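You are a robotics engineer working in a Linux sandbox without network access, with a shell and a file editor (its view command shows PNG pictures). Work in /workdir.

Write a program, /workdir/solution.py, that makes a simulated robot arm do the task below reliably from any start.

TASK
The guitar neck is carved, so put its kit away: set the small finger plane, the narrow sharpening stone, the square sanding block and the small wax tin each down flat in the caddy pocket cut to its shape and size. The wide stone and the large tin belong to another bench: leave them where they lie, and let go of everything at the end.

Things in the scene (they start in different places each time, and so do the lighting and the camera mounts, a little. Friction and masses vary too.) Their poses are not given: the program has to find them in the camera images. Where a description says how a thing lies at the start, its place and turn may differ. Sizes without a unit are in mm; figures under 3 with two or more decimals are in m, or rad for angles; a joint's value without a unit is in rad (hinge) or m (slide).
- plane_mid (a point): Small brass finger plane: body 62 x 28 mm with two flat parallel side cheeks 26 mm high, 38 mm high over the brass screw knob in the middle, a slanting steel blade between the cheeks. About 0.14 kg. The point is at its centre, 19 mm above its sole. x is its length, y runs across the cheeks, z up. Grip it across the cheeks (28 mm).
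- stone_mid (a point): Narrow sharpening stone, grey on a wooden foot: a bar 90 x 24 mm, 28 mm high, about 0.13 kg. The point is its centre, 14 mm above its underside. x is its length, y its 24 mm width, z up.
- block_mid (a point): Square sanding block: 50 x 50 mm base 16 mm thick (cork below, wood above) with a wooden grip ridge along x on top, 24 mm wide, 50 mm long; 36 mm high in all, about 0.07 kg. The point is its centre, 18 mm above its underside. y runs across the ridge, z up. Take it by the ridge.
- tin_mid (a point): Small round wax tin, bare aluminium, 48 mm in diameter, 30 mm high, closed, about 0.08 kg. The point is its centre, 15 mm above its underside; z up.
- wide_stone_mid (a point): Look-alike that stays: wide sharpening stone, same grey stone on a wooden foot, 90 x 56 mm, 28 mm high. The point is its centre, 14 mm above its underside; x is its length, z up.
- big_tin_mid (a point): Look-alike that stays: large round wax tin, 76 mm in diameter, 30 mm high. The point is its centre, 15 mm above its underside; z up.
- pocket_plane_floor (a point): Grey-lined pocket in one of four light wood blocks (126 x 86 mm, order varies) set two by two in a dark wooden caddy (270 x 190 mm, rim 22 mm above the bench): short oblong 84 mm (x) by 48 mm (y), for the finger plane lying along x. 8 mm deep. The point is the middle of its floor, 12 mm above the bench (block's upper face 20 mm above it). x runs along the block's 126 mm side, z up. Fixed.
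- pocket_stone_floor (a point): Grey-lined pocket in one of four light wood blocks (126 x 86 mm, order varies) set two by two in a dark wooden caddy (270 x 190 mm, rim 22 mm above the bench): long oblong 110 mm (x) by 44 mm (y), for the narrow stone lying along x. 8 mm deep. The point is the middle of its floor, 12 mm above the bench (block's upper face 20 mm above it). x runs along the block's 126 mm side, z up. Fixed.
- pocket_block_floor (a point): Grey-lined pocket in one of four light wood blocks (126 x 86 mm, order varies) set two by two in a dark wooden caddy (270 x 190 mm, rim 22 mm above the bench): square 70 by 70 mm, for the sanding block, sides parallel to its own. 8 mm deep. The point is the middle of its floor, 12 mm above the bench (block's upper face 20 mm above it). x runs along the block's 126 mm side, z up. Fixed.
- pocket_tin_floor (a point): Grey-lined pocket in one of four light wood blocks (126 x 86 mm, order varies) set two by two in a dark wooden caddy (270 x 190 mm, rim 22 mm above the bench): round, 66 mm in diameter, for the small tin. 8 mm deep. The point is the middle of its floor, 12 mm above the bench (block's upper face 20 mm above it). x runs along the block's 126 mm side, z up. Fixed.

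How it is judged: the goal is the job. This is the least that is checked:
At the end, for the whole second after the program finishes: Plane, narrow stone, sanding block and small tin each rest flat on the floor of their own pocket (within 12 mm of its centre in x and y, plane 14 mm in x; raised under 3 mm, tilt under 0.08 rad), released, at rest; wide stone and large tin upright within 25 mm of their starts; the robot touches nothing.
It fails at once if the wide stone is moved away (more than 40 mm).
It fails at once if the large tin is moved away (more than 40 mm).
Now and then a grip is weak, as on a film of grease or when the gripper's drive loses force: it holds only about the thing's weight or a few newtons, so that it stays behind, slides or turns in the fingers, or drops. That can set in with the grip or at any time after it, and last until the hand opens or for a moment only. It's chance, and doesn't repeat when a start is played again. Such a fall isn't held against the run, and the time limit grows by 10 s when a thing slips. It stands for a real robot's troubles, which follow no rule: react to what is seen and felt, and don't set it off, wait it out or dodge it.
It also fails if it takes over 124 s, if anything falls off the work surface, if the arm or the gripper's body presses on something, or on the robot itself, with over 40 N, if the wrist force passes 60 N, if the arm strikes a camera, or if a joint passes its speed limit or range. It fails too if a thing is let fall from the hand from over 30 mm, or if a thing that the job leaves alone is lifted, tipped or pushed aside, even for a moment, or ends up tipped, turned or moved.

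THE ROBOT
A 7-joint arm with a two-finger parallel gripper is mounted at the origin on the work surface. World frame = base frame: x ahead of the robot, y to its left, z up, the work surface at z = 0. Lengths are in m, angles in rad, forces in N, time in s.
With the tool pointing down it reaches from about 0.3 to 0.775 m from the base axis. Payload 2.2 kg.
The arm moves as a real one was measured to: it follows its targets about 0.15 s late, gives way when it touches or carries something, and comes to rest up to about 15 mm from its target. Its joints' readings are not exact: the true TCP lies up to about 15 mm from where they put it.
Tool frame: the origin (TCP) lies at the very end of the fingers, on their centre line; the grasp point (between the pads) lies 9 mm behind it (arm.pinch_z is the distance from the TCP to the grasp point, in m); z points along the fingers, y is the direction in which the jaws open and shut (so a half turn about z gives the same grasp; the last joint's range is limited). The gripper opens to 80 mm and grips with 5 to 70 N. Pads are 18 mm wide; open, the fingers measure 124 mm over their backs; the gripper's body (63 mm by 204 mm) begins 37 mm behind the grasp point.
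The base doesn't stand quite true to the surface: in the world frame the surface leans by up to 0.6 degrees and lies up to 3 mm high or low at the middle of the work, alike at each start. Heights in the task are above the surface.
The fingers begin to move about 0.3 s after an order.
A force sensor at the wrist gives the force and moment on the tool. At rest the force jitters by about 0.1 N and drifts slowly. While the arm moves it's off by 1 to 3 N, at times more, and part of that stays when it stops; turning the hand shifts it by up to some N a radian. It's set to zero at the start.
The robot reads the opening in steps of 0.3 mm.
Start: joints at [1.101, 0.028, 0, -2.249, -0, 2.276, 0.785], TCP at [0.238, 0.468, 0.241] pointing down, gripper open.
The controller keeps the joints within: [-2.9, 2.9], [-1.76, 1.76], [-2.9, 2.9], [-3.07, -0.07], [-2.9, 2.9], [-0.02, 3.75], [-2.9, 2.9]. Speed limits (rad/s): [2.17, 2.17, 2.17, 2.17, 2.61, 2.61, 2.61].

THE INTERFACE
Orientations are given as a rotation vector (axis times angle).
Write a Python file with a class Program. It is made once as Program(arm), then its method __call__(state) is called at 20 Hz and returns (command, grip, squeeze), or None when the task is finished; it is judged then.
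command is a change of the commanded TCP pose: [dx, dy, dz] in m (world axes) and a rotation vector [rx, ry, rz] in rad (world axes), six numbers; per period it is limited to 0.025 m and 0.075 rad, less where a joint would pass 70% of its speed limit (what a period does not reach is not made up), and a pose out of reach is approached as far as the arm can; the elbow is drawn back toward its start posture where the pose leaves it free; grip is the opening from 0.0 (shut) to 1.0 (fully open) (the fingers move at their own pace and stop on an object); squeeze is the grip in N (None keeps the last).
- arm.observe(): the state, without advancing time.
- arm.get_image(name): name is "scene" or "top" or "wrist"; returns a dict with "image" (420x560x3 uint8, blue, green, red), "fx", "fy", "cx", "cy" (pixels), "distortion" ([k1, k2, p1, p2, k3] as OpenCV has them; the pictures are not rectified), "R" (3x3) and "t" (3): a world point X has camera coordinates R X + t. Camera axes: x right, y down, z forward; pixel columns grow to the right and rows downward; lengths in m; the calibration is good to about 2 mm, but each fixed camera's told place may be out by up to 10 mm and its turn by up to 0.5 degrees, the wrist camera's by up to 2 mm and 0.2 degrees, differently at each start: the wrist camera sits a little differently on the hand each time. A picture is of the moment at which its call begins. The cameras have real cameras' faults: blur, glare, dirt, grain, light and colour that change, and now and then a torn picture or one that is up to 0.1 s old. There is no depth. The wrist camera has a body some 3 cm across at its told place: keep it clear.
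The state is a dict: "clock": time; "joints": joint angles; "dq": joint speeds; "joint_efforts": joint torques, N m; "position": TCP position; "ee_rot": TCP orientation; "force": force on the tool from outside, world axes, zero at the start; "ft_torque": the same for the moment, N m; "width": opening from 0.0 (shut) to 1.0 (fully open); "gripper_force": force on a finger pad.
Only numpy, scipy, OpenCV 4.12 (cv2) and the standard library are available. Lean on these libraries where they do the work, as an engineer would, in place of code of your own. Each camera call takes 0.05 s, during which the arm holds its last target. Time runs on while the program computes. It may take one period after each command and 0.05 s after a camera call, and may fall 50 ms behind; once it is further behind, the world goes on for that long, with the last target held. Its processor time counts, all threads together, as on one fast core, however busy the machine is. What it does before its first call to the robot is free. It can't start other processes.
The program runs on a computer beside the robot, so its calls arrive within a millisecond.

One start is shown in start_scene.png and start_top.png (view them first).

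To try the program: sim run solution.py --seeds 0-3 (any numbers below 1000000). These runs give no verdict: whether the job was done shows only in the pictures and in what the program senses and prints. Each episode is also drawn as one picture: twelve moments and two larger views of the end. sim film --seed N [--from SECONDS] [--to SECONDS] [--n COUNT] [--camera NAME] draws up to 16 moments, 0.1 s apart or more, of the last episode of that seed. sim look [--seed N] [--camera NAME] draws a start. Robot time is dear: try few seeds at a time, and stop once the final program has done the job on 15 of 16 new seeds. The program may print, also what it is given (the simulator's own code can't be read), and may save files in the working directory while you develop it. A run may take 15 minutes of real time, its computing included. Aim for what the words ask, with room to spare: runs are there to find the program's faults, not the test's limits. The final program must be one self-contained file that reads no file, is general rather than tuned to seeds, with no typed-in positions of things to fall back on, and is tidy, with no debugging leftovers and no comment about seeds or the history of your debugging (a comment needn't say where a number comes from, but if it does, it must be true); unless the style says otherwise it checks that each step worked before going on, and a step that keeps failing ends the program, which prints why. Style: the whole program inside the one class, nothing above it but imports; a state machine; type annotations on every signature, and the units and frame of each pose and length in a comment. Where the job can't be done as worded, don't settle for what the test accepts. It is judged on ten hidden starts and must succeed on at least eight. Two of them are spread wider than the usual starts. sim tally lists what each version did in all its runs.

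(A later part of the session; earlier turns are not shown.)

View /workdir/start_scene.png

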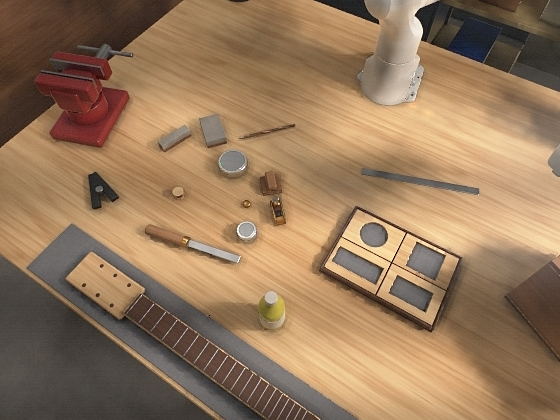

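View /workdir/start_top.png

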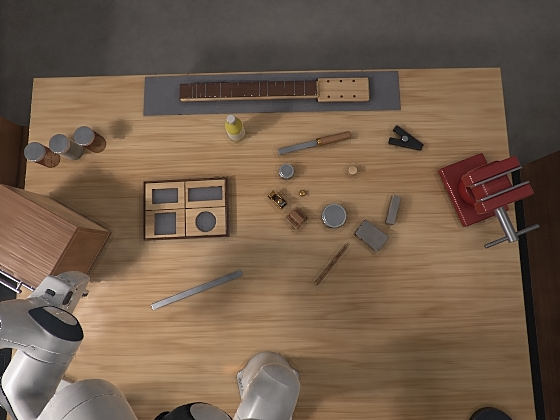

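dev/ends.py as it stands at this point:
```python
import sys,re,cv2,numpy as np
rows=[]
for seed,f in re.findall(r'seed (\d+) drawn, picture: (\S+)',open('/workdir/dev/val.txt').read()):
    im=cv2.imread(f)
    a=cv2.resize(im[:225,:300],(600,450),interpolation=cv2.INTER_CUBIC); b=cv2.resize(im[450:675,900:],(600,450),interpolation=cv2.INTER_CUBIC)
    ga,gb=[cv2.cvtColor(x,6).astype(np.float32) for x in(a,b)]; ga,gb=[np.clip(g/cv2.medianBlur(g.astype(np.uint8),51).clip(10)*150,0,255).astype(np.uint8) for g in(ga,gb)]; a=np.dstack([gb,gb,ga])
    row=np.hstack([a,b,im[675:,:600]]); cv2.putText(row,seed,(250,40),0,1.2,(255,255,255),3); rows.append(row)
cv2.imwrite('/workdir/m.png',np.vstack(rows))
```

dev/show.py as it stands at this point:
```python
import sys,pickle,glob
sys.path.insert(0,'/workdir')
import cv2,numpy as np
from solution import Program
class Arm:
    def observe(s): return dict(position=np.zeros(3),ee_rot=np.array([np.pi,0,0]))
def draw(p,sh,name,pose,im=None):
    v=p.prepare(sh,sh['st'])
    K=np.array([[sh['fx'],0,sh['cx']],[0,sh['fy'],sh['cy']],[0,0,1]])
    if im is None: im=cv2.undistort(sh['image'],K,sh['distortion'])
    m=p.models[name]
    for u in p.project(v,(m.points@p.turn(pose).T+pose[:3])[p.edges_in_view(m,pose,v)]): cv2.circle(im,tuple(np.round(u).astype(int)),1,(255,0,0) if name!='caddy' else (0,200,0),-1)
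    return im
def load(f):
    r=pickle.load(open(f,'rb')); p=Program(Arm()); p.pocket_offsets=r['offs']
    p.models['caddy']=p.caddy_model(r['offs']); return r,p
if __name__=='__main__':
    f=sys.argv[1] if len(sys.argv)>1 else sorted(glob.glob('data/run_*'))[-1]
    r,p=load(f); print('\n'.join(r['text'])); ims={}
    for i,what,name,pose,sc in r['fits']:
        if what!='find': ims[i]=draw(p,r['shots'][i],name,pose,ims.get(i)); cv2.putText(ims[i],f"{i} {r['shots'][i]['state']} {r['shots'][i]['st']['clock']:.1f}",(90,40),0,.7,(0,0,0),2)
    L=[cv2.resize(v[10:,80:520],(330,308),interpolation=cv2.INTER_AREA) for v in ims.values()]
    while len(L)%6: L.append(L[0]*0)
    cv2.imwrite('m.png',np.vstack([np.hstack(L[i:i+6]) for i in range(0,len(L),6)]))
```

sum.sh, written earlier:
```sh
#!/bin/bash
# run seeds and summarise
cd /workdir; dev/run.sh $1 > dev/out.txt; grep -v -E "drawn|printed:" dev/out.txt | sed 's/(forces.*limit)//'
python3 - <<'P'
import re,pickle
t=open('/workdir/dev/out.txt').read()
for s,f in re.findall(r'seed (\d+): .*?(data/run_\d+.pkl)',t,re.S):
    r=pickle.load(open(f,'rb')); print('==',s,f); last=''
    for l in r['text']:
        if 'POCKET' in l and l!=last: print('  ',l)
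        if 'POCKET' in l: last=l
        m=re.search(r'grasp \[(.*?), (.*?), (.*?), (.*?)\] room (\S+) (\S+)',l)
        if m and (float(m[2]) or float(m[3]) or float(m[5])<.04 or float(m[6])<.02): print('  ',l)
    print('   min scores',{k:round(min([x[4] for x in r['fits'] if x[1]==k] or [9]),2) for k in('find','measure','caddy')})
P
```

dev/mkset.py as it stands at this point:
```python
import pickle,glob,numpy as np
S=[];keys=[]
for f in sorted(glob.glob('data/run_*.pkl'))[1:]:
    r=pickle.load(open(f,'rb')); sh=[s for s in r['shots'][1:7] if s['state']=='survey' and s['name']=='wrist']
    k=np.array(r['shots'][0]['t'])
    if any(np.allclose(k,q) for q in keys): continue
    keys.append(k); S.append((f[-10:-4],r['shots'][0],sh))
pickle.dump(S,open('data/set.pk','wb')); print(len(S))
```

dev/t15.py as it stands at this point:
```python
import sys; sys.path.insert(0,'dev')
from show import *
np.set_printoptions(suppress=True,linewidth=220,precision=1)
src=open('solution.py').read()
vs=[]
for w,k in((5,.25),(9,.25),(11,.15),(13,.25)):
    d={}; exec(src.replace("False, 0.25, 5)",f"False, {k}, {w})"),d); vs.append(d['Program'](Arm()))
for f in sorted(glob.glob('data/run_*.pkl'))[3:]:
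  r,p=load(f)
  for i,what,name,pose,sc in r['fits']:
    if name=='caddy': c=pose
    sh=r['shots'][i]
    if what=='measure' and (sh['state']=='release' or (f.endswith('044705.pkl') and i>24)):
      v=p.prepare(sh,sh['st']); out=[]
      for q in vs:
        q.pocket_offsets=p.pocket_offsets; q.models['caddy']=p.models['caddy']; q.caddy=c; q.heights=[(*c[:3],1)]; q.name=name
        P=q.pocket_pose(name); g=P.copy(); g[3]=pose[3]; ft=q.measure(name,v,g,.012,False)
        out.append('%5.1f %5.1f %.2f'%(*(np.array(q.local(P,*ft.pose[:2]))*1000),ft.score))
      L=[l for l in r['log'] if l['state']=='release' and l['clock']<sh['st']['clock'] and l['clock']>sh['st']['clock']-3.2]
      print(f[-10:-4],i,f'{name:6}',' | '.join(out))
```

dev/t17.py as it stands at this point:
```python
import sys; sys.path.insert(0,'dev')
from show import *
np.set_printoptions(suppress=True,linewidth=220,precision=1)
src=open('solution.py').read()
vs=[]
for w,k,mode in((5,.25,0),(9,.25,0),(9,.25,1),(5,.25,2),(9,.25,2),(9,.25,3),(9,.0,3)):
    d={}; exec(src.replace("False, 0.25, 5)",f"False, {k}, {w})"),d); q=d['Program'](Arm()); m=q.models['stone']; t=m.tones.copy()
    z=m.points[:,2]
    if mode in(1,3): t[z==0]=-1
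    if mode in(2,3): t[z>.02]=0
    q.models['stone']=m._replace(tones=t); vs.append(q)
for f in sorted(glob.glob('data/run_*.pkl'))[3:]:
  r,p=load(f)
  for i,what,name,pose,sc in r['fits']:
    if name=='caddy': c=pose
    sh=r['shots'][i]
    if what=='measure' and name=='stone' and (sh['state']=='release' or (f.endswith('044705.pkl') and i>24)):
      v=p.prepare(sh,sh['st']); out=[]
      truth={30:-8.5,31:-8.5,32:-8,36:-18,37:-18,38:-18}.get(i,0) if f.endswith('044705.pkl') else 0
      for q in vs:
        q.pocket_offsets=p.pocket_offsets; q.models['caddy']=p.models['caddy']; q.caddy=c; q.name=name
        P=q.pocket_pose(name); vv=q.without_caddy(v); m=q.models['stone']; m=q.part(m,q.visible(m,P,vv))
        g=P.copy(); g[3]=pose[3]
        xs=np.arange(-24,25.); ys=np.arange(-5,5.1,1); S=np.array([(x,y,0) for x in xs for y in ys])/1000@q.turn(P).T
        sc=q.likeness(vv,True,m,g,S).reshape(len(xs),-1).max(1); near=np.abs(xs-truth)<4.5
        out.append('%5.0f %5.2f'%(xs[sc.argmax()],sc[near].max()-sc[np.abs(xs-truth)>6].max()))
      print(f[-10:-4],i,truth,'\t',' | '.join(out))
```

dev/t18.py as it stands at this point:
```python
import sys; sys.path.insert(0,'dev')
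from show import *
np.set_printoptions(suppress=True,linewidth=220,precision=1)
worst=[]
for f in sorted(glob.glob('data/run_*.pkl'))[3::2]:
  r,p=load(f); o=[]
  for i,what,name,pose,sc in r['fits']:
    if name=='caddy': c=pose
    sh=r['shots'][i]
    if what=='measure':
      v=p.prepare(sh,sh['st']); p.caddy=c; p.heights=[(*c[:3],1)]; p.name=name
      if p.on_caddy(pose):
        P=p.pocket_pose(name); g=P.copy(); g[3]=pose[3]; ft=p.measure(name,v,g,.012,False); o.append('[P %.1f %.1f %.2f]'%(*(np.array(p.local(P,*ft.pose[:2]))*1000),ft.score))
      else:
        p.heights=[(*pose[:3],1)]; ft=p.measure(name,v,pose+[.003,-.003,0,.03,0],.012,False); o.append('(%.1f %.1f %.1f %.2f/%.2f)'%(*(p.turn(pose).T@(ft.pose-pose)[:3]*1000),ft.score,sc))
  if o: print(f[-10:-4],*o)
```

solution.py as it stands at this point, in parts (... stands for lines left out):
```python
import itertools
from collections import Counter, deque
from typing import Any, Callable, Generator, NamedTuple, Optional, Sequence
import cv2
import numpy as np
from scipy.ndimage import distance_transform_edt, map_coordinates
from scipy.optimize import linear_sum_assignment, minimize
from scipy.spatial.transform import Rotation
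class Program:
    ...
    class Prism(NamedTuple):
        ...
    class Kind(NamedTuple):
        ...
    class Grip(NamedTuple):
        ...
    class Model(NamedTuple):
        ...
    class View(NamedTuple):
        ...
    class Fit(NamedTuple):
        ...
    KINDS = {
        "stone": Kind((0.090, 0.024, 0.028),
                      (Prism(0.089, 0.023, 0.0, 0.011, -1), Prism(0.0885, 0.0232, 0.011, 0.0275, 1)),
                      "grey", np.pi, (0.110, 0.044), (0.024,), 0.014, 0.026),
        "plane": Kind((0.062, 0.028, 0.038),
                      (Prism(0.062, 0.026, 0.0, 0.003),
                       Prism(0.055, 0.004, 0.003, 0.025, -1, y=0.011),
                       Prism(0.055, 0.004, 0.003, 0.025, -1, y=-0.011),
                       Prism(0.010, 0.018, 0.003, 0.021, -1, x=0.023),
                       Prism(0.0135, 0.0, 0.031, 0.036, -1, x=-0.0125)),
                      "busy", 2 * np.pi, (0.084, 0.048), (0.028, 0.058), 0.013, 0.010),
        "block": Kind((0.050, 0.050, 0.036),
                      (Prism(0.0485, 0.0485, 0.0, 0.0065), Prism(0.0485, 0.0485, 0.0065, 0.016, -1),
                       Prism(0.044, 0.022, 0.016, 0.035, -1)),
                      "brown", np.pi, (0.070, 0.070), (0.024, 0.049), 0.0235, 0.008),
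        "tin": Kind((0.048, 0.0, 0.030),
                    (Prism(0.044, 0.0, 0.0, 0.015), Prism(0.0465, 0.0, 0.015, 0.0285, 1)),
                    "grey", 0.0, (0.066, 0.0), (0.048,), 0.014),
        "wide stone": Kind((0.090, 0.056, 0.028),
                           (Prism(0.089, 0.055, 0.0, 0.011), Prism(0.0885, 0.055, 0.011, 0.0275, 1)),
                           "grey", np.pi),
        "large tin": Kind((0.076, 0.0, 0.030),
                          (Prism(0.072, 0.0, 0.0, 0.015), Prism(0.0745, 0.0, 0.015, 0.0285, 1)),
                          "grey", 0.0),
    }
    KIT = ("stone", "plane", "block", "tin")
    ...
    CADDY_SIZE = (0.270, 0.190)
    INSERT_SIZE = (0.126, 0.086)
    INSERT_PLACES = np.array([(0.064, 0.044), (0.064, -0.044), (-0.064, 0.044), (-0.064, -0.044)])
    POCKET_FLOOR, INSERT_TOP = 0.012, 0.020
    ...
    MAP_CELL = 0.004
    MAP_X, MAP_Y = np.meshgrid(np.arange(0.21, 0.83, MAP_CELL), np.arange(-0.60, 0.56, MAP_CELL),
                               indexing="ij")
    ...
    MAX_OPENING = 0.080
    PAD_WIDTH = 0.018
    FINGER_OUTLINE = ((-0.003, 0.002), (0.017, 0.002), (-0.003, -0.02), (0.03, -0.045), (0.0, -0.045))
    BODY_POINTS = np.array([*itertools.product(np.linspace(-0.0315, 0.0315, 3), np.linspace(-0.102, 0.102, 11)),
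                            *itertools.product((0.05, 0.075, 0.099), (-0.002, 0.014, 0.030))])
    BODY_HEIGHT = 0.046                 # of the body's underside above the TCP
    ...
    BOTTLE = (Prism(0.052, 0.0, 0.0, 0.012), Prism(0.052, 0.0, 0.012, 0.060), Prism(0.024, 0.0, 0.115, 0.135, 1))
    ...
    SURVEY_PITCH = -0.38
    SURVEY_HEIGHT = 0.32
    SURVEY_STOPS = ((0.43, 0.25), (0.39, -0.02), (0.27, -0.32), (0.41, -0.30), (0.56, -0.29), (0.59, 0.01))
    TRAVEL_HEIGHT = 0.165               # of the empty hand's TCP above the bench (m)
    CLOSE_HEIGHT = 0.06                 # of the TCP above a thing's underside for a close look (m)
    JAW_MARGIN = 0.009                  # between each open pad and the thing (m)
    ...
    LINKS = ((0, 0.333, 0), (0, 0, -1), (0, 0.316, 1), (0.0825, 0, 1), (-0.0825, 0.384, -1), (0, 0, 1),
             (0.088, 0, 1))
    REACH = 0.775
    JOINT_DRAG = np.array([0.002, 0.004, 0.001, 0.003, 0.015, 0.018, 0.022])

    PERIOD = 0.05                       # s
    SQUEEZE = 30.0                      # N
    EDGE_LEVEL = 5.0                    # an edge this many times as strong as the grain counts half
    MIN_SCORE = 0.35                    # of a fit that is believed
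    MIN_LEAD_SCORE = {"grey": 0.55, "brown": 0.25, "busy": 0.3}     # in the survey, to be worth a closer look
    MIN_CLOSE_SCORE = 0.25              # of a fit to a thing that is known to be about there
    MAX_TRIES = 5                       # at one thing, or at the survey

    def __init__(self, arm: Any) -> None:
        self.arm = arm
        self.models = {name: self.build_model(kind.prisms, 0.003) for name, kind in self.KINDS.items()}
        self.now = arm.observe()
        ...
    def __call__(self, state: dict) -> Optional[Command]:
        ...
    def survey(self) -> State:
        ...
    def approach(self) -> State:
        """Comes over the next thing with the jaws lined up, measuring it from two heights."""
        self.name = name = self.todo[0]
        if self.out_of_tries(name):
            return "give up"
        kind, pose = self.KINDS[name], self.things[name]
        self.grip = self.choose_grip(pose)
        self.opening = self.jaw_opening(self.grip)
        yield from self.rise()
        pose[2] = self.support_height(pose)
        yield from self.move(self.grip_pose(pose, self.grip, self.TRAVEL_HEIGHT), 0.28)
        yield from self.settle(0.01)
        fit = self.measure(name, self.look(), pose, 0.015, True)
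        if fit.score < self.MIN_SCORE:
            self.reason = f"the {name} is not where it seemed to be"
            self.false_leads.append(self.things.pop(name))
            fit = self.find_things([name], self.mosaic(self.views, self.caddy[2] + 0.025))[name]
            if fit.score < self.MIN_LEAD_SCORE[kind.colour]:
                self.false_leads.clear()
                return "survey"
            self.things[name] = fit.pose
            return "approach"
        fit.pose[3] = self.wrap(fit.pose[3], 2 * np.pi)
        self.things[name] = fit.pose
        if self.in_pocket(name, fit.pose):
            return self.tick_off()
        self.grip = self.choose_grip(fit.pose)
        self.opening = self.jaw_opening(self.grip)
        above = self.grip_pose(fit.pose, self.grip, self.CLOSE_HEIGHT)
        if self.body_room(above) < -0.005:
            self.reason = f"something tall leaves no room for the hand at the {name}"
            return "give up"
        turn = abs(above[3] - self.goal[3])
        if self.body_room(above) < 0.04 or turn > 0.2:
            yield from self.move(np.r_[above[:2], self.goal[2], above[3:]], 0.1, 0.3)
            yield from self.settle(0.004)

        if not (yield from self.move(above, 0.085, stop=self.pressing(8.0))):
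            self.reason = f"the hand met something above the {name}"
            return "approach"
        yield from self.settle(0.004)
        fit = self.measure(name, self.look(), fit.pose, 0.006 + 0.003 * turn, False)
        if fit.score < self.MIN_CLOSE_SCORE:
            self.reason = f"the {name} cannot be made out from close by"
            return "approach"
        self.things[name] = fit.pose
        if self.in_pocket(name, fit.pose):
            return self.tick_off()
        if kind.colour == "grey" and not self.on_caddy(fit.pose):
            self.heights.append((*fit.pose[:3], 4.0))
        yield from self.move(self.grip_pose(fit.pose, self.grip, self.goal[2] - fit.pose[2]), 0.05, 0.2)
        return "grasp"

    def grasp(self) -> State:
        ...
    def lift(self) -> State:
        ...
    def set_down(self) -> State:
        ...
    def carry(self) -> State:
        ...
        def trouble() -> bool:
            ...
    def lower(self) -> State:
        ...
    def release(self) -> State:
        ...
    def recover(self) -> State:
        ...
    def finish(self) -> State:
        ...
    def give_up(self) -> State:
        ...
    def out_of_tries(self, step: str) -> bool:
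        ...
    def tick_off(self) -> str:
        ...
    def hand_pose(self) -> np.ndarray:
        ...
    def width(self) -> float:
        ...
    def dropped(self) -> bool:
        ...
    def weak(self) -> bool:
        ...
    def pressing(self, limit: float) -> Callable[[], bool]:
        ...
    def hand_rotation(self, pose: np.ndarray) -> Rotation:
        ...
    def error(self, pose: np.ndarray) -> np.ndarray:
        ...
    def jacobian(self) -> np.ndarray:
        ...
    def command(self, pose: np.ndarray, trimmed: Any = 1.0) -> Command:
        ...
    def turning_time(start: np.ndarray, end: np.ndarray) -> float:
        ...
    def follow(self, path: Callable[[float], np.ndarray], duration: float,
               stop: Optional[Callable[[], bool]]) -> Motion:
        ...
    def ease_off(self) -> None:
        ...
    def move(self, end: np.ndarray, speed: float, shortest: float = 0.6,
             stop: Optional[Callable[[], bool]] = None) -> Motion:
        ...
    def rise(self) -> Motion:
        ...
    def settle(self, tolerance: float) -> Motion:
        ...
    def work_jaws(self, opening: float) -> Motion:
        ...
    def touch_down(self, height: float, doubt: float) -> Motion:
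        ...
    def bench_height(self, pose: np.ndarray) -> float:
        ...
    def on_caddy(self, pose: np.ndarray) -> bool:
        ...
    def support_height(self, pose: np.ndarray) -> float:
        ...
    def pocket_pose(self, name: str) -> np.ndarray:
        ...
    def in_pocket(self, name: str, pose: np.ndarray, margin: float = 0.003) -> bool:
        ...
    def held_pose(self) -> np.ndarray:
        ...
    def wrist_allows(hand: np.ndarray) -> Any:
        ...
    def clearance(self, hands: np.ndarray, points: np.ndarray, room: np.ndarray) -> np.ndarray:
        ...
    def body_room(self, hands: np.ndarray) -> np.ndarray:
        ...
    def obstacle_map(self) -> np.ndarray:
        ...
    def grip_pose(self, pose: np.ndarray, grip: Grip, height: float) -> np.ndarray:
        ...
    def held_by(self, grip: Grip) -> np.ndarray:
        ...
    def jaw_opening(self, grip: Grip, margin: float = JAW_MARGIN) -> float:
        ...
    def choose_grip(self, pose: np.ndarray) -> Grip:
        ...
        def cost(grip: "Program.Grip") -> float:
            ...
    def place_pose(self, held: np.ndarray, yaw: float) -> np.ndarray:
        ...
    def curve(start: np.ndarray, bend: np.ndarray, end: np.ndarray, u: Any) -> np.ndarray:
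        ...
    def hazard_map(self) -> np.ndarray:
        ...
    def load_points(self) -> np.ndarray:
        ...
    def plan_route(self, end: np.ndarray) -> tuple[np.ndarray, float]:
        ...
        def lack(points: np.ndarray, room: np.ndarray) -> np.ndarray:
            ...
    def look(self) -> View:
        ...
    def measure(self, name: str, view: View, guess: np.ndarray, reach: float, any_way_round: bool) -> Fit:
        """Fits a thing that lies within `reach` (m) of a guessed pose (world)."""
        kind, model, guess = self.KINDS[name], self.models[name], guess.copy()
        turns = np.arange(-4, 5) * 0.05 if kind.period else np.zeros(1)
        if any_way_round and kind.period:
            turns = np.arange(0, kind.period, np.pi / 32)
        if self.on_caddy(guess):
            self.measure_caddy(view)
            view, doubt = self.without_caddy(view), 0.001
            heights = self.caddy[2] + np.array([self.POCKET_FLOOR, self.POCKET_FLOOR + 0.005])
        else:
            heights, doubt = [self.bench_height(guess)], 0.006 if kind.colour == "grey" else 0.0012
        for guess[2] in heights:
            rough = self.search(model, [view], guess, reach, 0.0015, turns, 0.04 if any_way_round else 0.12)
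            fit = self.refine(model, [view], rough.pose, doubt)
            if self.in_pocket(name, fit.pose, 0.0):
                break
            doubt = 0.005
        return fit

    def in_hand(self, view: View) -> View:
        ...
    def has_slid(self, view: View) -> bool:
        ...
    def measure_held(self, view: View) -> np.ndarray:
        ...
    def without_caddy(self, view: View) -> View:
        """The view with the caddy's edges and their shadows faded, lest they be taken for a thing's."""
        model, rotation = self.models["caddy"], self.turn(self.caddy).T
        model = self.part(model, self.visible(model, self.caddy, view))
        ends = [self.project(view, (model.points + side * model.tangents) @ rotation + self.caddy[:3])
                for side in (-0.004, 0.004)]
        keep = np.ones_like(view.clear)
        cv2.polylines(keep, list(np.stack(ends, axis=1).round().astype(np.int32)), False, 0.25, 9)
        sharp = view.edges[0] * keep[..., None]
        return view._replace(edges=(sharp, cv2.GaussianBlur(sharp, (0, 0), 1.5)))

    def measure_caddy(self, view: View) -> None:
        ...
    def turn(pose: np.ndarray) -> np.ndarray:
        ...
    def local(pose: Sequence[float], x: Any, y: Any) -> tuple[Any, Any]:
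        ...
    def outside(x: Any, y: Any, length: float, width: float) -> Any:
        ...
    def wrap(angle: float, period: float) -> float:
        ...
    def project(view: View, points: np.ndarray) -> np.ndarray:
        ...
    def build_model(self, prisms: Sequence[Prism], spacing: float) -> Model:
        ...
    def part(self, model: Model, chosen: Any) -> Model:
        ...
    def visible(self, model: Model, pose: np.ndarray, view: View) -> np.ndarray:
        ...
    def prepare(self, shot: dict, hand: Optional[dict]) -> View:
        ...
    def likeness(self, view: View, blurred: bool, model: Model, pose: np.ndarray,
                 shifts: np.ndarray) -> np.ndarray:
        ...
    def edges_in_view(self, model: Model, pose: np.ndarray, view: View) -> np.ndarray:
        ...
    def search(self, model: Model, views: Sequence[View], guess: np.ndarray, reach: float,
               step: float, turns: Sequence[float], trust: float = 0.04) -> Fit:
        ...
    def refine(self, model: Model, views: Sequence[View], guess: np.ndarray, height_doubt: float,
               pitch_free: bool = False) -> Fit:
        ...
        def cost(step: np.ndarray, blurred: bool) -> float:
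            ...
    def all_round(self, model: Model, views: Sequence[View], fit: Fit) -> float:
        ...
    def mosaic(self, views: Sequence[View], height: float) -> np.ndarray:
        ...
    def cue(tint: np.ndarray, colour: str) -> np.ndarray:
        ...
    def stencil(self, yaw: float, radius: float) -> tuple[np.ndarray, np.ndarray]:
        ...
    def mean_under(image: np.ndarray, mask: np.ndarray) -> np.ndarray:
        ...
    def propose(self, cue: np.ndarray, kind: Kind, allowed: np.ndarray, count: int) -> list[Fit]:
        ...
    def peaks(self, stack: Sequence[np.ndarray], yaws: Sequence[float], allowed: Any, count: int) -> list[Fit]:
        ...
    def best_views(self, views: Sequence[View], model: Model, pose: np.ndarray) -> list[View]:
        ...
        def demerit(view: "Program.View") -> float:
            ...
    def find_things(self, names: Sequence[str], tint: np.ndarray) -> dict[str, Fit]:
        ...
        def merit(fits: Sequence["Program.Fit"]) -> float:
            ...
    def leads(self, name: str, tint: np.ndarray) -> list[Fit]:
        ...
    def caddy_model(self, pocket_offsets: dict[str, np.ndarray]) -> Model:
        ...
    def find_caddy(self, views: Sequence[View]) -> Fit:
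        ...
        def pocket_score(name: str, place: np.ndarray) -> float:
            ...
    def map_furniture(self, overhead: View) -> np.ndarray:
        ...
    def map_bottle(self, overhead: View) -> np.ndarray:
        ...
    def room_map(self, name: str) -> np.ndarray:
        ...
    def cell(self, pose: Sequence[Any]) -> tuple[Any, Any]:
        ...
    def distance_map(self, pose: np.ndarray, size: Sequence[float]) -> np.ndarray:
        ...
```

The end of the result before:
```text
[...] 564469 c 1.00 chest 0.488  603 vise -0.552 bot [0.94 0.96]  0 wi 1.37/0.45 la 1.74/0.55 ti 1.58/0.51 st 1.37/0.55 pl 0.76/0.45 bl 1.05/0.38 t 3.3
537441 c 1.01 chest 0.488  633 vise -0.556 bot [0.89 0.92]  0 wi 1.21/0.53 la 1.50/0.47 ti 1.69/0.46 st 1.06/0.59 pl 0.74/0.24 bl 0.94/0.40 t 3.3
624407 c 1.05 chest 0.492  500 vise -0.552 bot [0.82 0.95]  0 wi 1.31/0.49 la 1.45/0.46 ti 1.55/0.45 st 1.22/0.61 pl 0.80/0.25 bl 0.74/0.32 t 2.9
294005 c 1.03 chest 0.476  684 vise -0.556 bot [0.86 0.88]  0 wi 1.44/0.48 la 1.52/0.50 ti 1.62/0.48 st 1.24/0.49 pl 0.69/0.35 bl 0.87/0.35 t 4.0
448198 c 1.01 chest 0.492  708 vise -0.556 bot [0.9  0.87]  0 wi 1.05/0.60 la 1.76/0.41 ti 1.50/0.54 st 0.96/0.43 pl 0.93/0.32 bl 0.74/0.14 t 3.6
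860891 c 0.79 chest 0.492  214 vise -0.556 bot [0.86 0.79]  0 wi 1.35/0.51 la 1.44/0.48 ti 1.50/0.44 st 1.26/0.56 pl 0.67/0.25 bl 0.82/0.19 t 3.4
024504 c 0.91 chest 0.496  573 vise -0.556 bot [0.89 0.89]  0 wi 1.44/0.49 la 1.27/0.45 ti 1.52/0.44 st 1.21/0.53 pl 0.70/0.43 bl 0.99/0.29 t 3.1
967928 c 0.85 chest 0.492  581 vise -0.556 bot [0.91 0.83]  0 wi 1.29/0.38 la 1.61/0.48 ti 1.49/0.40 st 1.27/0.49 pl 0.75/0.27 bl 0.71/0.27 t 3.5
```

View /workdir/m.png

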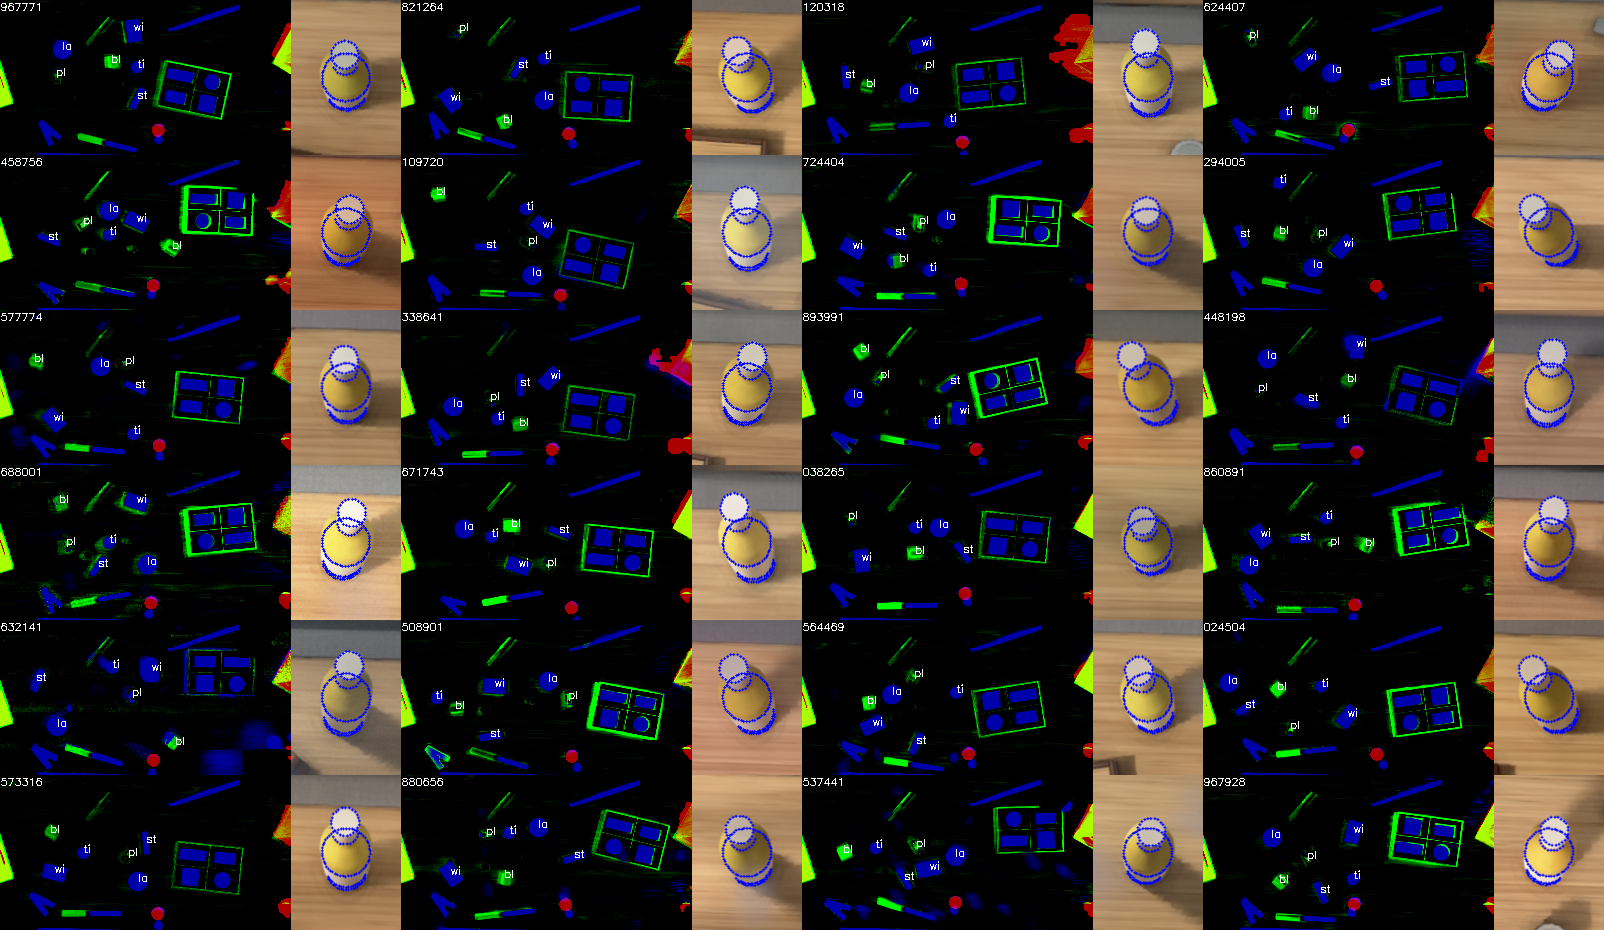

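```bash
cd /workdir && awk 'length>117' solution.py; python3 -m pyflakes solution.py; md5sum solution.py; S=$(grep -B3 724404.pkl dev/out.txt | grep -oP '^seed \K\d+'); dev/sum.sh 711,715,$S | grep -v ROUTE; cp dev/out.txt dev/val.txt; python3 dev/ends.py
```

View /workdir/m.png

```text
6fd78d7c66b22bfc3b955293008963e4  solution.py
seed 711: ran (82.34 s, 2.69 s of it while the program computed)
  peaks : {'wrist_N': 4.01, 'joint_speed': 0.61}
    the kit is put away
    data/run_1799226490783236545.pkl {'survey': 1, 'block': 1, 'tin': 1, 'stone': 1, 'plane': 1}
seed 715: ran (84.65 s, 2.55 s of it while the program computed)
  peaks : {'wrist_N': 5.13, 'joint_speed': 0.59}
    the kit is put away
    data/run_1799226491241399507.pkl {'survey': 1, 'plane': 1, 'block': 1, 'tin': 1, 'stone': 1}
seed 805: ran (81.33 s, 2.23 s of it while the program computed)
  peaks : {'wrist_N': 4.67, 'joint_speed': 0.59}
    the kit is put away
    data/run_1799226485366395661.pkl {'survey': 1, 'plane': 1, 'tin': 1, 'block': 1, 'stone': 1}
3 run
== 711 data/run_1799226490783236545.pkl
   30.2    POCKET block True [-1.8 -2.7  0.7] -0.3
   49.9    POCKET tin False [-8.8 -1.9 -0.1] 0.3
   49.9    POCKET tin True [-5.3  1.8 11.2] 0.3
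   64.3    POCKET stone True [-0.4  3.   0.2] -1.0
   81.0    POCKET plane True [-1.  -1.6  0.4] -1.4
   min scores {'find': 0.71, 'measure': 0.36, 'caddy': 0.67}
== 715 data/run_1799226491241399507.pkl
   9.9    grasp [-3.142, 0.0, 0.0, 0.028] room 0.028 0.053
   14.7    grasp [3.142, 0.0, -0.005, 0.028] room 0.030 0.048
   31.7    POCKET plane True [ 0.3 -0.5  0.6] -0.1
   47.3    POCKET block True [ 1.1 -0.6  0.8] 0.1
   47.3    grasp [3.488, 0.0, 0.0, 0.048] room 0.032 0.196
   50.6    grasp [3.618, 0.0, 0.0, 0.048] room 0.032 0.196
   64.6    POCKET tin True [ 4.3 -6.8 -0.7] 44.9
   83.2    POCKET stone True [0.6 0.4 0.7] -0.9
   min scores {'find': 0.86, 'measure': 0.44, 'caddy': 0.6}
== 805 data/run_1799226485366395661.pkl
   29.2    POCKET plane True [ 1.1 -1.5  0.4] -0.2
   29.2    grasp [1.538, 0.0, 0.0, 0.048] room 0.029 0.049
   46.3    POCKET tin True [-0.6 -1.7 -0.1] -0.3
   63.1    POCKET block True [-0.6 -3.8  0.9] -1.8
   80.0    POCKET stone True [-0.2 -1.5  0.3] -0.6
   min scores {'find': 0.36, 'measure': 0.7, 'caddy': 0.51}
```

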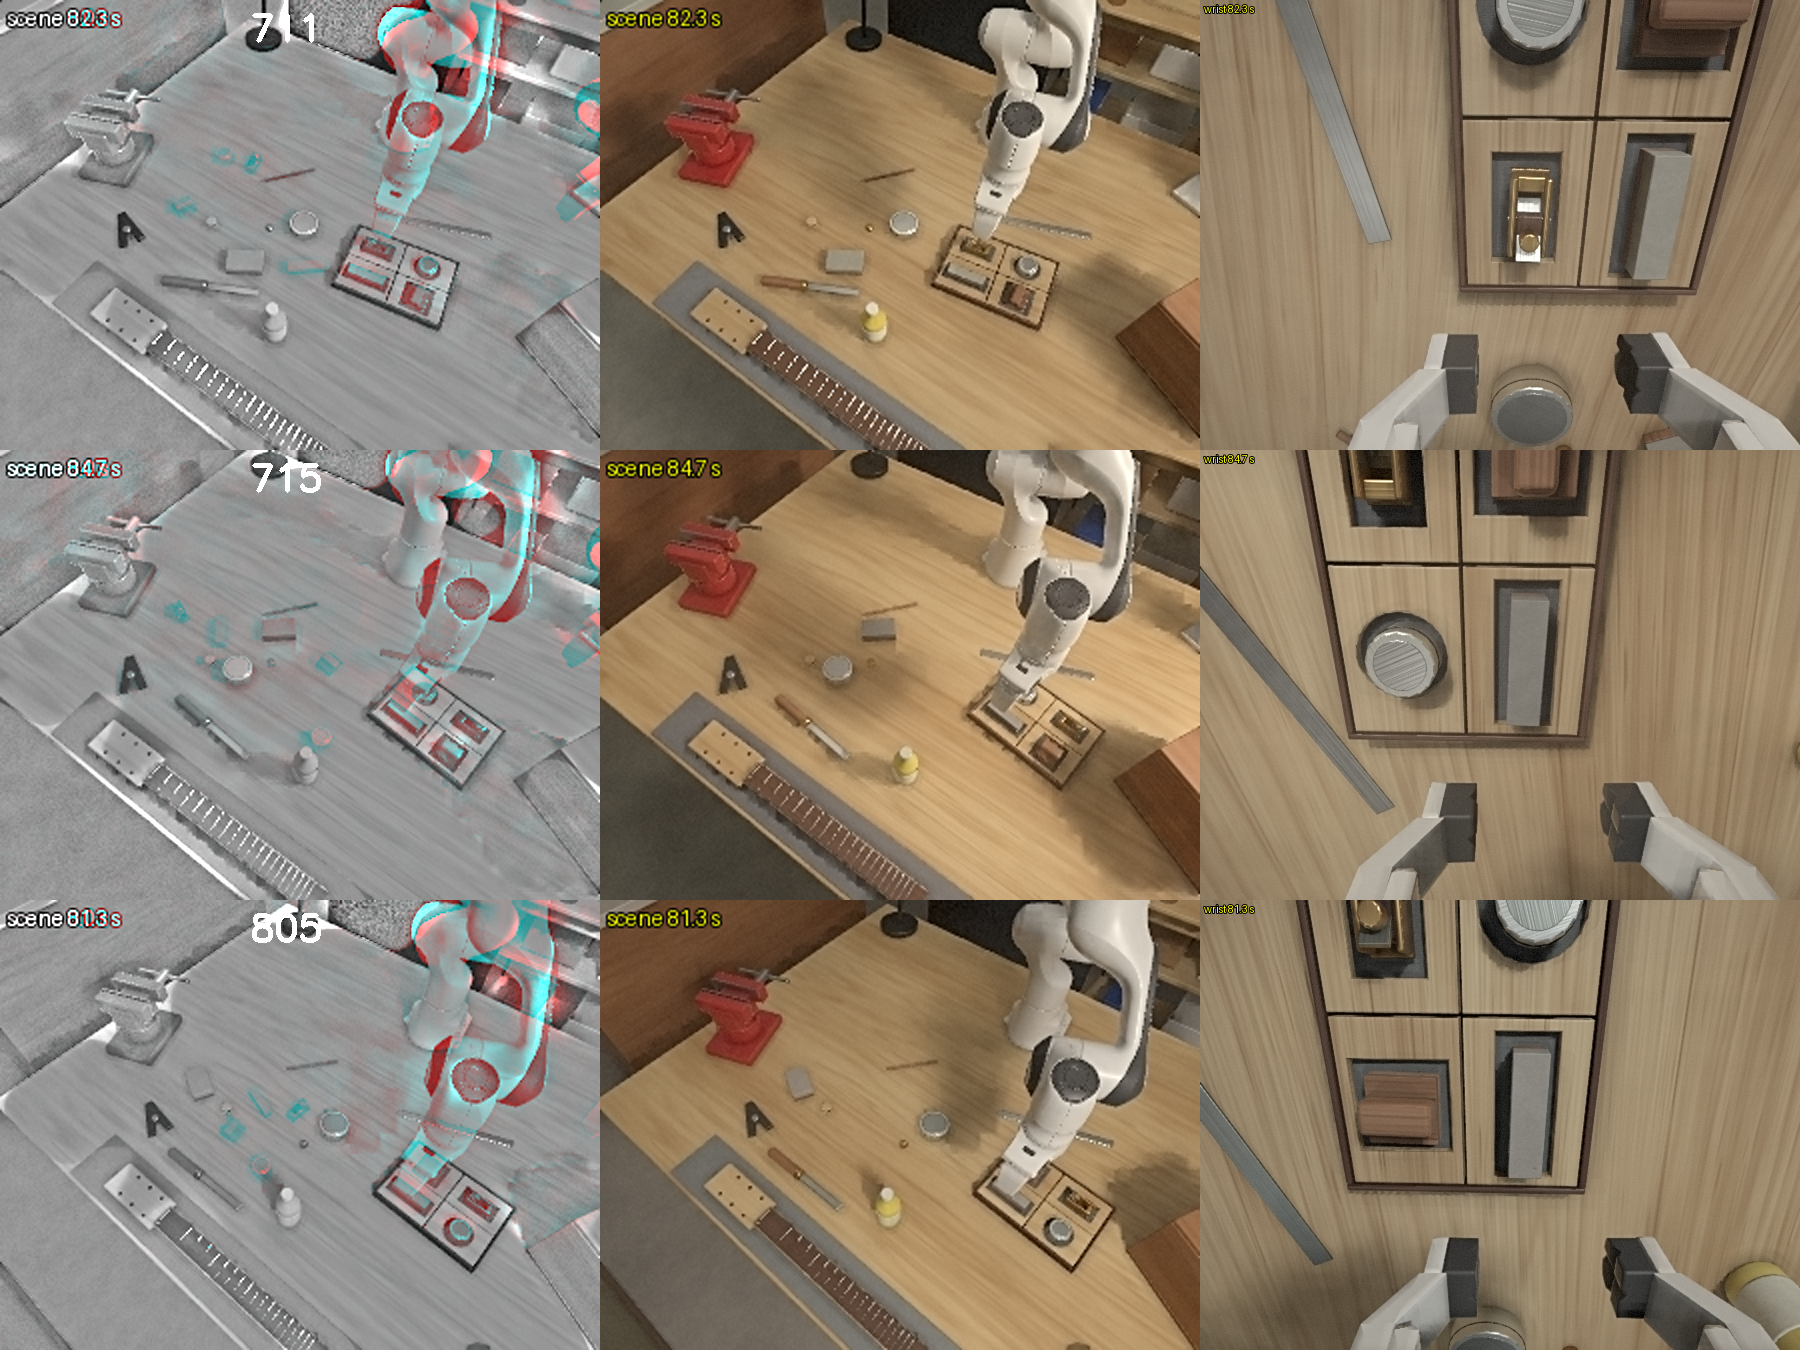

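```bash
cd /workdir && cat > dev/t23.py <<'E'
import sys; sys.path.insert(0,'dev')
from show import *
np.set_printoptions(suppress=True,linewidth=220,precision=1)
src=open('solution.py').read()
T="(Prism(0.044, 0.0, 0.0, 0.015), Prism(0.0465, 0.0, 0.015, 0.0285, 1))"; assert T in src
vs=[]
for a,b in ((T,9),(T,5),(T.replace(", 1))","))"),9),(T.replace(", 1))","))"),5),(T.replace(", 1))","), Prism(0.040, 0.0, 0.0295, 0.030))"),9),(T.replace(", 1))",", 1), Prism(0.040, 0.0, 0.0295, 0.030))"),9)):
    d={}; exec(src.replace(T,a).replace("False, 0.25, 9)",f"False, 0.25, {b})").replace("for guess[2] in heights:","for guess[2] in heights[:1]:"),d); vs.append(d['Program'](Arm()))
R=[];L=[]
for f in sorted(glob.glob('data/run_*.pkl'))[3:]:
  r,p=load(f)
  for i,what,name,pose,sc in r['fits']:
    if name=='caddy': c=pose
    sh=r['shots'][i]
    if what=='measure' and name=='tin' and sh['state']=='release':
      v=p.prepare(sh,sh['st']); out=[]; rr=[]
      for q in vs:
        q.pocket_offsets=p.pocket_offsets; q.models['caddy']=p.models['caddy']; q.caddy=c; q.heights=[(*c[:3],1)]; q.name=name
        P=q.pocket_pose(name); ft=q.measure(name,v,P,.012,False); y=q.hand_pose() if 0 else P
        d=np.array(q.local(P,*ft.pose[:2]))*1000; out.append('%5.1f %5.1f %.2f'%(*d,ft.score)); rr.append(np.hypot(*d))
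        if q is vs[0]: L.append(cv2.resize(np.vstack([cv2.getRectSubPix(im,(110,110),tuple(map(float,p.project(v,P[:3])))) for im in(draw(p,sh,'tin',ft.pose),draw(p,sh,'tin',ft.pose+[1,0,0,0,0]))]),None,fx=1.7,fy=1.7))
      R.append(rr); print(f[-10:-4],' | '.join(out))
print(np.mean(R,0),np.max(R,0))
while len(L)%10: L.append(L[0]*0)
cv2.imwrite('m.png',np.vstack([np.hstack(L[i:i+10]) for i in range(0,len(L),10)]))
E
export OMP_NUM_THREADS=1 OPENBLAS_NUM_THREADS=1; python3 dev/t23.py
```

View /workdir/m.png

```text
049501  -0.2  -1.9 0.67 |  -0.4  -1.8 0.70 |  -0.6  -1.6 0.44 |  -0.5  -1.7 0.46 |  -1.0  -3.3 0.28 |  -1.2  -3.2 0.36
293025  -0.6  -0.0 0.51 |  -0.6  -0.0 0.57 |  -0.8   0.2 0.35 |  -0.8   0.3 0.38 |  -0.7   1.5 0.26 |  -0.7   1.5 0.29
364765   0.5  -1.4 0.67 |   0.6  -1.5 0.70 |   0.5  -1.3 0.46 |   0.5  -1.4 0.48 |  -1.1  -2.7 0.36 |  -1.5  -2.5 0.43
455076  -1.5  -2.1 0.58 |  -1.6  -4.8 0.60 |  -1.5  -2.1 0.44 |  -1.4  -2.2 0.45 |  -0.4  -2.7 0.32 |  -1.6  -4.6 0.37
556583  -2.9  -3.5 0.50 |  -2.5  -3.1 0.60 |  -0.9  -1.5 0.41 |  -2.1  -2.8 0.43 |   3.3   1.2 0.29 |  -3.6  -3.7 0.36
541807  -5.2   0.2 0.48 |  -4.9   0.2 0.55 |  -3.0   0.0 0.36 |  -3.3   0.2 0.41 |  -1.1  -2.9 0.25 |  -4.9   0.5 0.32
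727503  -4.6   1.4 0.52 |  -3.7   1.2 0.58 |  -2.1  -0.3 0.37 |  -3.1   0.7 0.39 |   2.2  -2.8 0.31 |  -4.5   1.4 0.36
445722  -2.2   1.3 0.57 |  -2.2   1.2 0.60 |  -0.0   0.1 0.42 |   0.1  -0.4 0.44 |   4.5  -1.6 0.37 |  -2.6   0.1 0.41
575648  -0.8   3.5 0.43 |  -1.5   3.2 0.46 |  -0.9   0.4 0.36 |  -0.9   0.3 0.37 |  -2.1   0.9 0.24 |  -0.7   3.4 0.29
245469   0.1  -1.8 0.48 |  -2.0  -2.0 0.54 |   2.4  -0.8 0.56 |   2.3  -0.8 0.58 |   3.3  -1.0 0.35 |  -3.9  -1.9 0.32
663266  -0.6  -2.2 0.77 |  -0.8  -2.0 0.81 |  -0.4  -2.5 0.48 |  -0.6  -2.6 0.51 |  -0.0  -2.3 0.34 |  -0.3  -1.7 0.48
039777  -3.6  -1.9 0.53 |  -3.5  -2.1 0.57 |   0.6  -1.1 0.43 |   0.6  -1.1 0.45 |   4.0   0.1 0.35 |  -2.9  -2.6 0.40
729298   0.8  -1.5 0.47 |   0.8  -1.5 0.49 |   2.9  -1.4 0.55 |   2.8  -1.3 0.57 |   3.1  -1.3 0.34 |  -1.6  -2.9 0.29
144944  -5.4  -5.1 0.55 |  -4.6  -4.7 0.56 |  -0.3  -4.1 0.40 |  -0.0  -4.5 0.43 |   3.1  -2.8 0.28 |  -4.5  -4.6 0.36
556313  -3.5  -0.4 0.54 |  -3.9  -0.6 0.56 |   0.5  -2.0 0.46 |   0.5  -1.9 0.48 |   3.1  -3.4 0.40 |  -3.3  -0.5 0.40
837193  -4.0   3.4 0.54 |  -4.0   3.0 0.61 |  -3.6   0.8 0.38 |  -4.2   1.7 0.42 |  -1.1  -3.6 0.32 |  -4.2   3.3 0.41
395661  -0.6  -1.9 0.70 |  -0.6  -1.8 0.72 |  -0.5  -1.8 0.41 |  -0.1  -1.6 0.42 |  -2.8  -0.6 0.34 |  -2.7  -0.7 0.44
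236545  -8.9  -1.5 0.36 |  -8.9  -1.3 0.36 |  -5.6  -3.2 0.27 |  -2.6  -2.6 0.31 |  -5.2  -1.7 0.23 |   2.8  -3.1 0.19
399507   4.0  -6.8 0.44 |   2.2  -4.3 0.50 |   1.6  -4.4 0.45 |   1.4  -4.2 0.50 |  -2.0  -2.2 0.33 |   2.7  -4.7 0.33
[3.8 3.7 2.5 2.5 3.4 3.9] [9.  9.  6.5 4.6 5.5 6.5]
```

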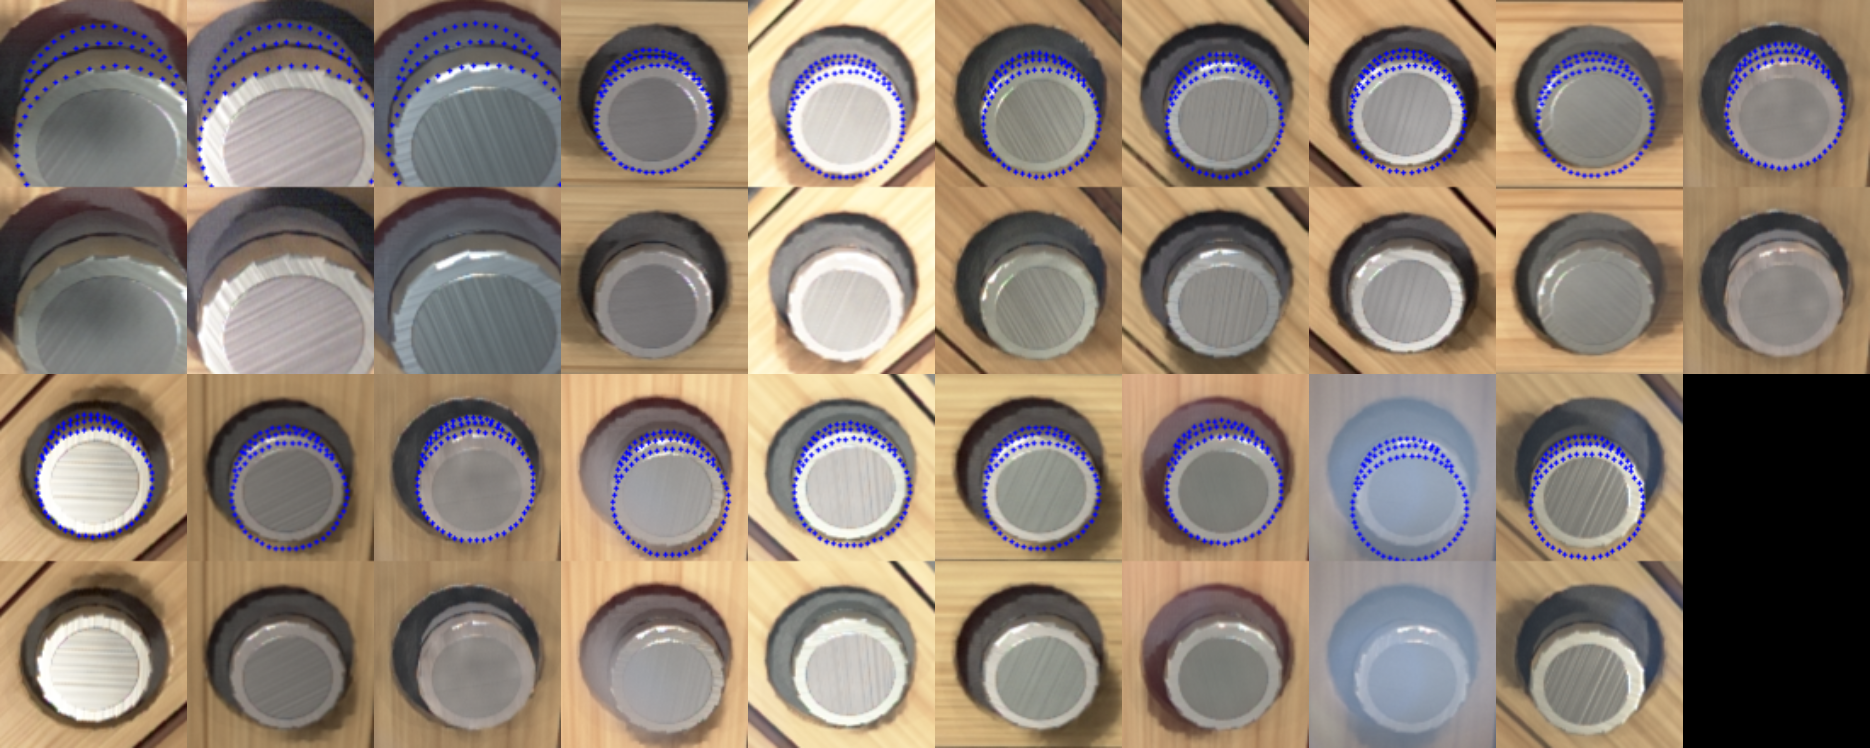

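```bash
cd /workdir && python3 - <<'E'
exec(open('dev/ed.py').read())
rep('''            heights = self.caddy[2] + np.array([self.POCKET_FLOOR, self.POCKET_FLOOR + 0.005])
''','''            heights = self.caddy[2] + np.array([self.POCKET_FLOOR, self.POCKET_FLOOR + 0.005])
            if name == "tin" and self.in_pocket(name, guess, -0.005):       # it is as grey as the lining
                model = model._replace(tones=np.zeros_like(model.tones))
''')
between('''        keep = np.ones_like(view.clear)
''','''        return view._replace(edges=(sharp''','''        keep, lines = np.ones_like(view.edges[0]), list(np.stack(ends, axis=1).round().astype(np.int32))
        cv2.polylines(keep, lines, False, (1, 1, 0.25, 0.25), 9)
        cv2.polylines(keep, lines, False, (0.25,) * 4, 5)
        sharp = view.edges[0] * keep
''')
rep('''        fit = self.measure(name, self.look(), pose, 0.015, True)
        if fit.score < self.MIN_SCORE:
''','''        fit = self.measure(name, self.look(), pose, 0.015, True)
        if fit.score < (self.MIN_CLOSE_SCORE if self.on_caddy(pose) else self.MIN_SCORE):
''')
rep("MIN_CLOSE_SCORE = 0.25 ","MIN_CLOSE_SCORE = 0.22 ")
save()
s=open('dev/t17.py').read()
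i=s.index('for w,k,mode'); j=s.index('for f in')
s=s[:i]+'''for t in (src.replace("(0.25,) * 4, 5","(0.25,) * 4, 9"),src,src.replace("0.25, 0.25), 9","0.25, 0.25), 11")):
    d={}; exec(t,d); vs.append(d['Program'](Arm()))
'''+s[j:]
open('dev/t17.py','w').write(s)
E
export OMP_NUM_THREADS=1 OPENBLAS_NUM_THREADS=1; python3 dev/t17.py & sed -i "s/if what=='measure':/if what=='measure' and sh['state']=='release':/; s/\[3::2\]/[3:]/" dev/t18.py; python3 dev/t18.py > dev/o0.txt; wait; cat dev/o0.txt
```

```text
049501 14 0 	     0  0.21 |     0  0.20 |     0  0.21
293025 11 0 	     1  0.16 |     1  0.18 |     1  0.19
364765 11 0 	    12 -0.05 |    12 -0.05 |    12 -0.04
455076 11 0 	    -2  0.17 |    -2  0.15 |    -2  0.15
556583 11 0 	     0  0.13 |     0  0.13 |     0  0.13
541807 14 0 	     0  0.35 |     0  0.32 |     0  0.31
727503 11 0 	     0  0.18 |     0  0.16 |     0  0.16
187217 16 0 	     1  0.01 |     1  0.00 |     1  0.01
784778 17 0 	    -1  0.14 |    -1  0.10 |    -1  0.10
445722 43 0 	     0  0.12 |     0  0.08 |     0  0.09
575648 38 0 	     0  0.15 |     0  0.11 |     0  0.11
245469 29 0 	     0  0.30 |     0  0.26 |     0  0.25
663266 23 0 	     2  0.09 |     2  0.07 |     2  0.08
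039777 29 0 	     1  0.22 |     1  0.16 |     1  0.17
729298 23 0 	     1  0.34 |     1  0.32 |     1  0.32
144944 11 0 	     1  0.28 |     1  0.21 |     1  0.21
556313 24 0 	     2  0.01 |     2  0.03 |     2  0.03
837193 32 0 	     0  0.15 |     0  0.10 |     0  0.11
044705 24 0 	     0  0.02 |     7 -0.02 |     7 -0.01
044705 25 0 	     0  0.12 |     0  0.05 |     0  0.07
044705 26 0 	     0  0.15 |     0  0.14 |     0  0.15
044705 30 -8.5 	    -8  0.00 |     7 -0.05 |     7 -0.04
044705 31 -8.5 	    -8  0.10 |    -8  0.05 |    -8  0.06
044705 32 -8 	    -8  0.12 |    -8  0.12 |    -8  0.14
044705 36 -18 	     7 -0.04 |     7 -0.09 |     7 -0.07
044705 37 -18 	   -18  0.01 |     7 -0.04 |     7 -0.03
044705 38 -18 	   -16  0.05 |   -16  0.05 |   -16  0.06
395661 30 0 	     0  0.13 |     0  0.07 |     0  0.09
236545 24 0 	     0  0.20 |    -1  0.21 |    -1  0.23
399507 30 0 	     1  0.26 |     1  0.23 |     1  0.22
049501 [P 0.4 -2.4 0.72] [P 1.2 -0.2 0.65] [P 0.1 -0.3 0.73] [P -0.6 -1.7 0.46]
293025 [P 1.5 -1.8 0.71] [P -4.5 -0.9 0.71] [P -0.9 -4.4 0.52] [P -0.9 0.0 0.39]
364765 [P 0.1 -1.3 0.86] [P -0.6 -1.9 0.66] [P 2.6 -1.6 0.83] [P 0.3 -1.9 0.48]
455076 [P -1.6 -3.0 0.82] [P -1.5 -1.9 0.70] [P -0.7 1.1 0.83] [P -1.4 -2.2 0.45]
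556583 [P 0.1 -0.9 0.96] [P 1.3 -1.0 0.76] [P -3.8 -0.1 0.82] [P -2.3 -2.7 0.42]
541807 [P -0.1 0.1 0.83] [P -1.4 -1.9 0.67] [P 2.7 -2.5 0.86] [P -3.5 0.3 0.42]
727503 [P -0.0 -1.5 0.88] [P 0.0 -2.3 0.78] [P -2.1 -7.3 0.82] [P -2.2 -0.3 0.38]
187217 [P -1.0 -2.1 0.80]
784778 [P -0.4 -0.2 0.58] [P -0.1 -5.1 0.52] [P 4.1 -10.5 0.49]
445722 [P 4.6 -0.4 0.96] [P 0.7 -0.0 0.77] [P 0.1 -0.5 0.44] [P -0.2 -1.2 0.80]
575648 [P -0.8 0.2 0.38] [P -0.0 -2.2 0.77] [P 0.2 -1.4 0.71] [P -1.5 -3.5 0.87]
245469 [P 2.3 -0.8 0.58] [P 5.4 -9.1 0.80] [P 0.6 0.0 0.89] [P -0.4 -1.5 0.64] [P -1.9 -1.1 0.76]
663266 [P -1.0 -2.4 0.51] [P 0.5 -1.3 0.96] [P -0.7 0.2 0.68] [P 0.2 -0.4 0.83]
039777 [P 1.0 -0.4 0.79] [P -2.2 -2.5 0.71] [P 0.6 -1.2 0.45] [P 0.4 -1.7 0.87]
729298 [P 2.9 -1.3 0.57] [P 4.5 -1.9 0.94] [P 0.8 -2.0 0.71] [P -1.5 -2.2 0.71]
144944 [P 0.7 -3.5 0.81] [P -0.1 -4.5 0.43] [P 1.2 -0.5 0.76] [P -3.1 0.9 0.62]
556313 [P 0.8 -3.0 0.45] [P -0.9 -2.5 0.89] [P 0.3 -2.1 0.70] [P 1.2 -2.0 0.95]
837193 [P 0.9 0.0 0.64] [P -0.2 -1.8 0.65] [P -4.4 1.6 0.42] [P -0.4 -2.5 0.91]
044705 [P 0.8 -1.1 0.79] [P -2.4 -1.6 0.71] [P -0.5 -1.6 0.89] [P 7.2 -1.8 0.90] [P 7.1 -2.0 0.78]
395661 [P 0.9 -1.6 0.90] [P -0.2 -1.6 0.42] [P -0.6 -3.7 0.93] [P -0.1 -1.6 0.92]
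236545 [P -1.7 -2.8 0.95] [P -2.7 -2.7 0.31] [P -0.6 -2.4 0.53] [P -1.1 -1.6 0.98]
399507 [P 0.5 -0.5 0.91] [P 1.2 -0.6 1.00] [P 1.4 -4.3 0.49] [P 0.6 0.4 0.57]
```

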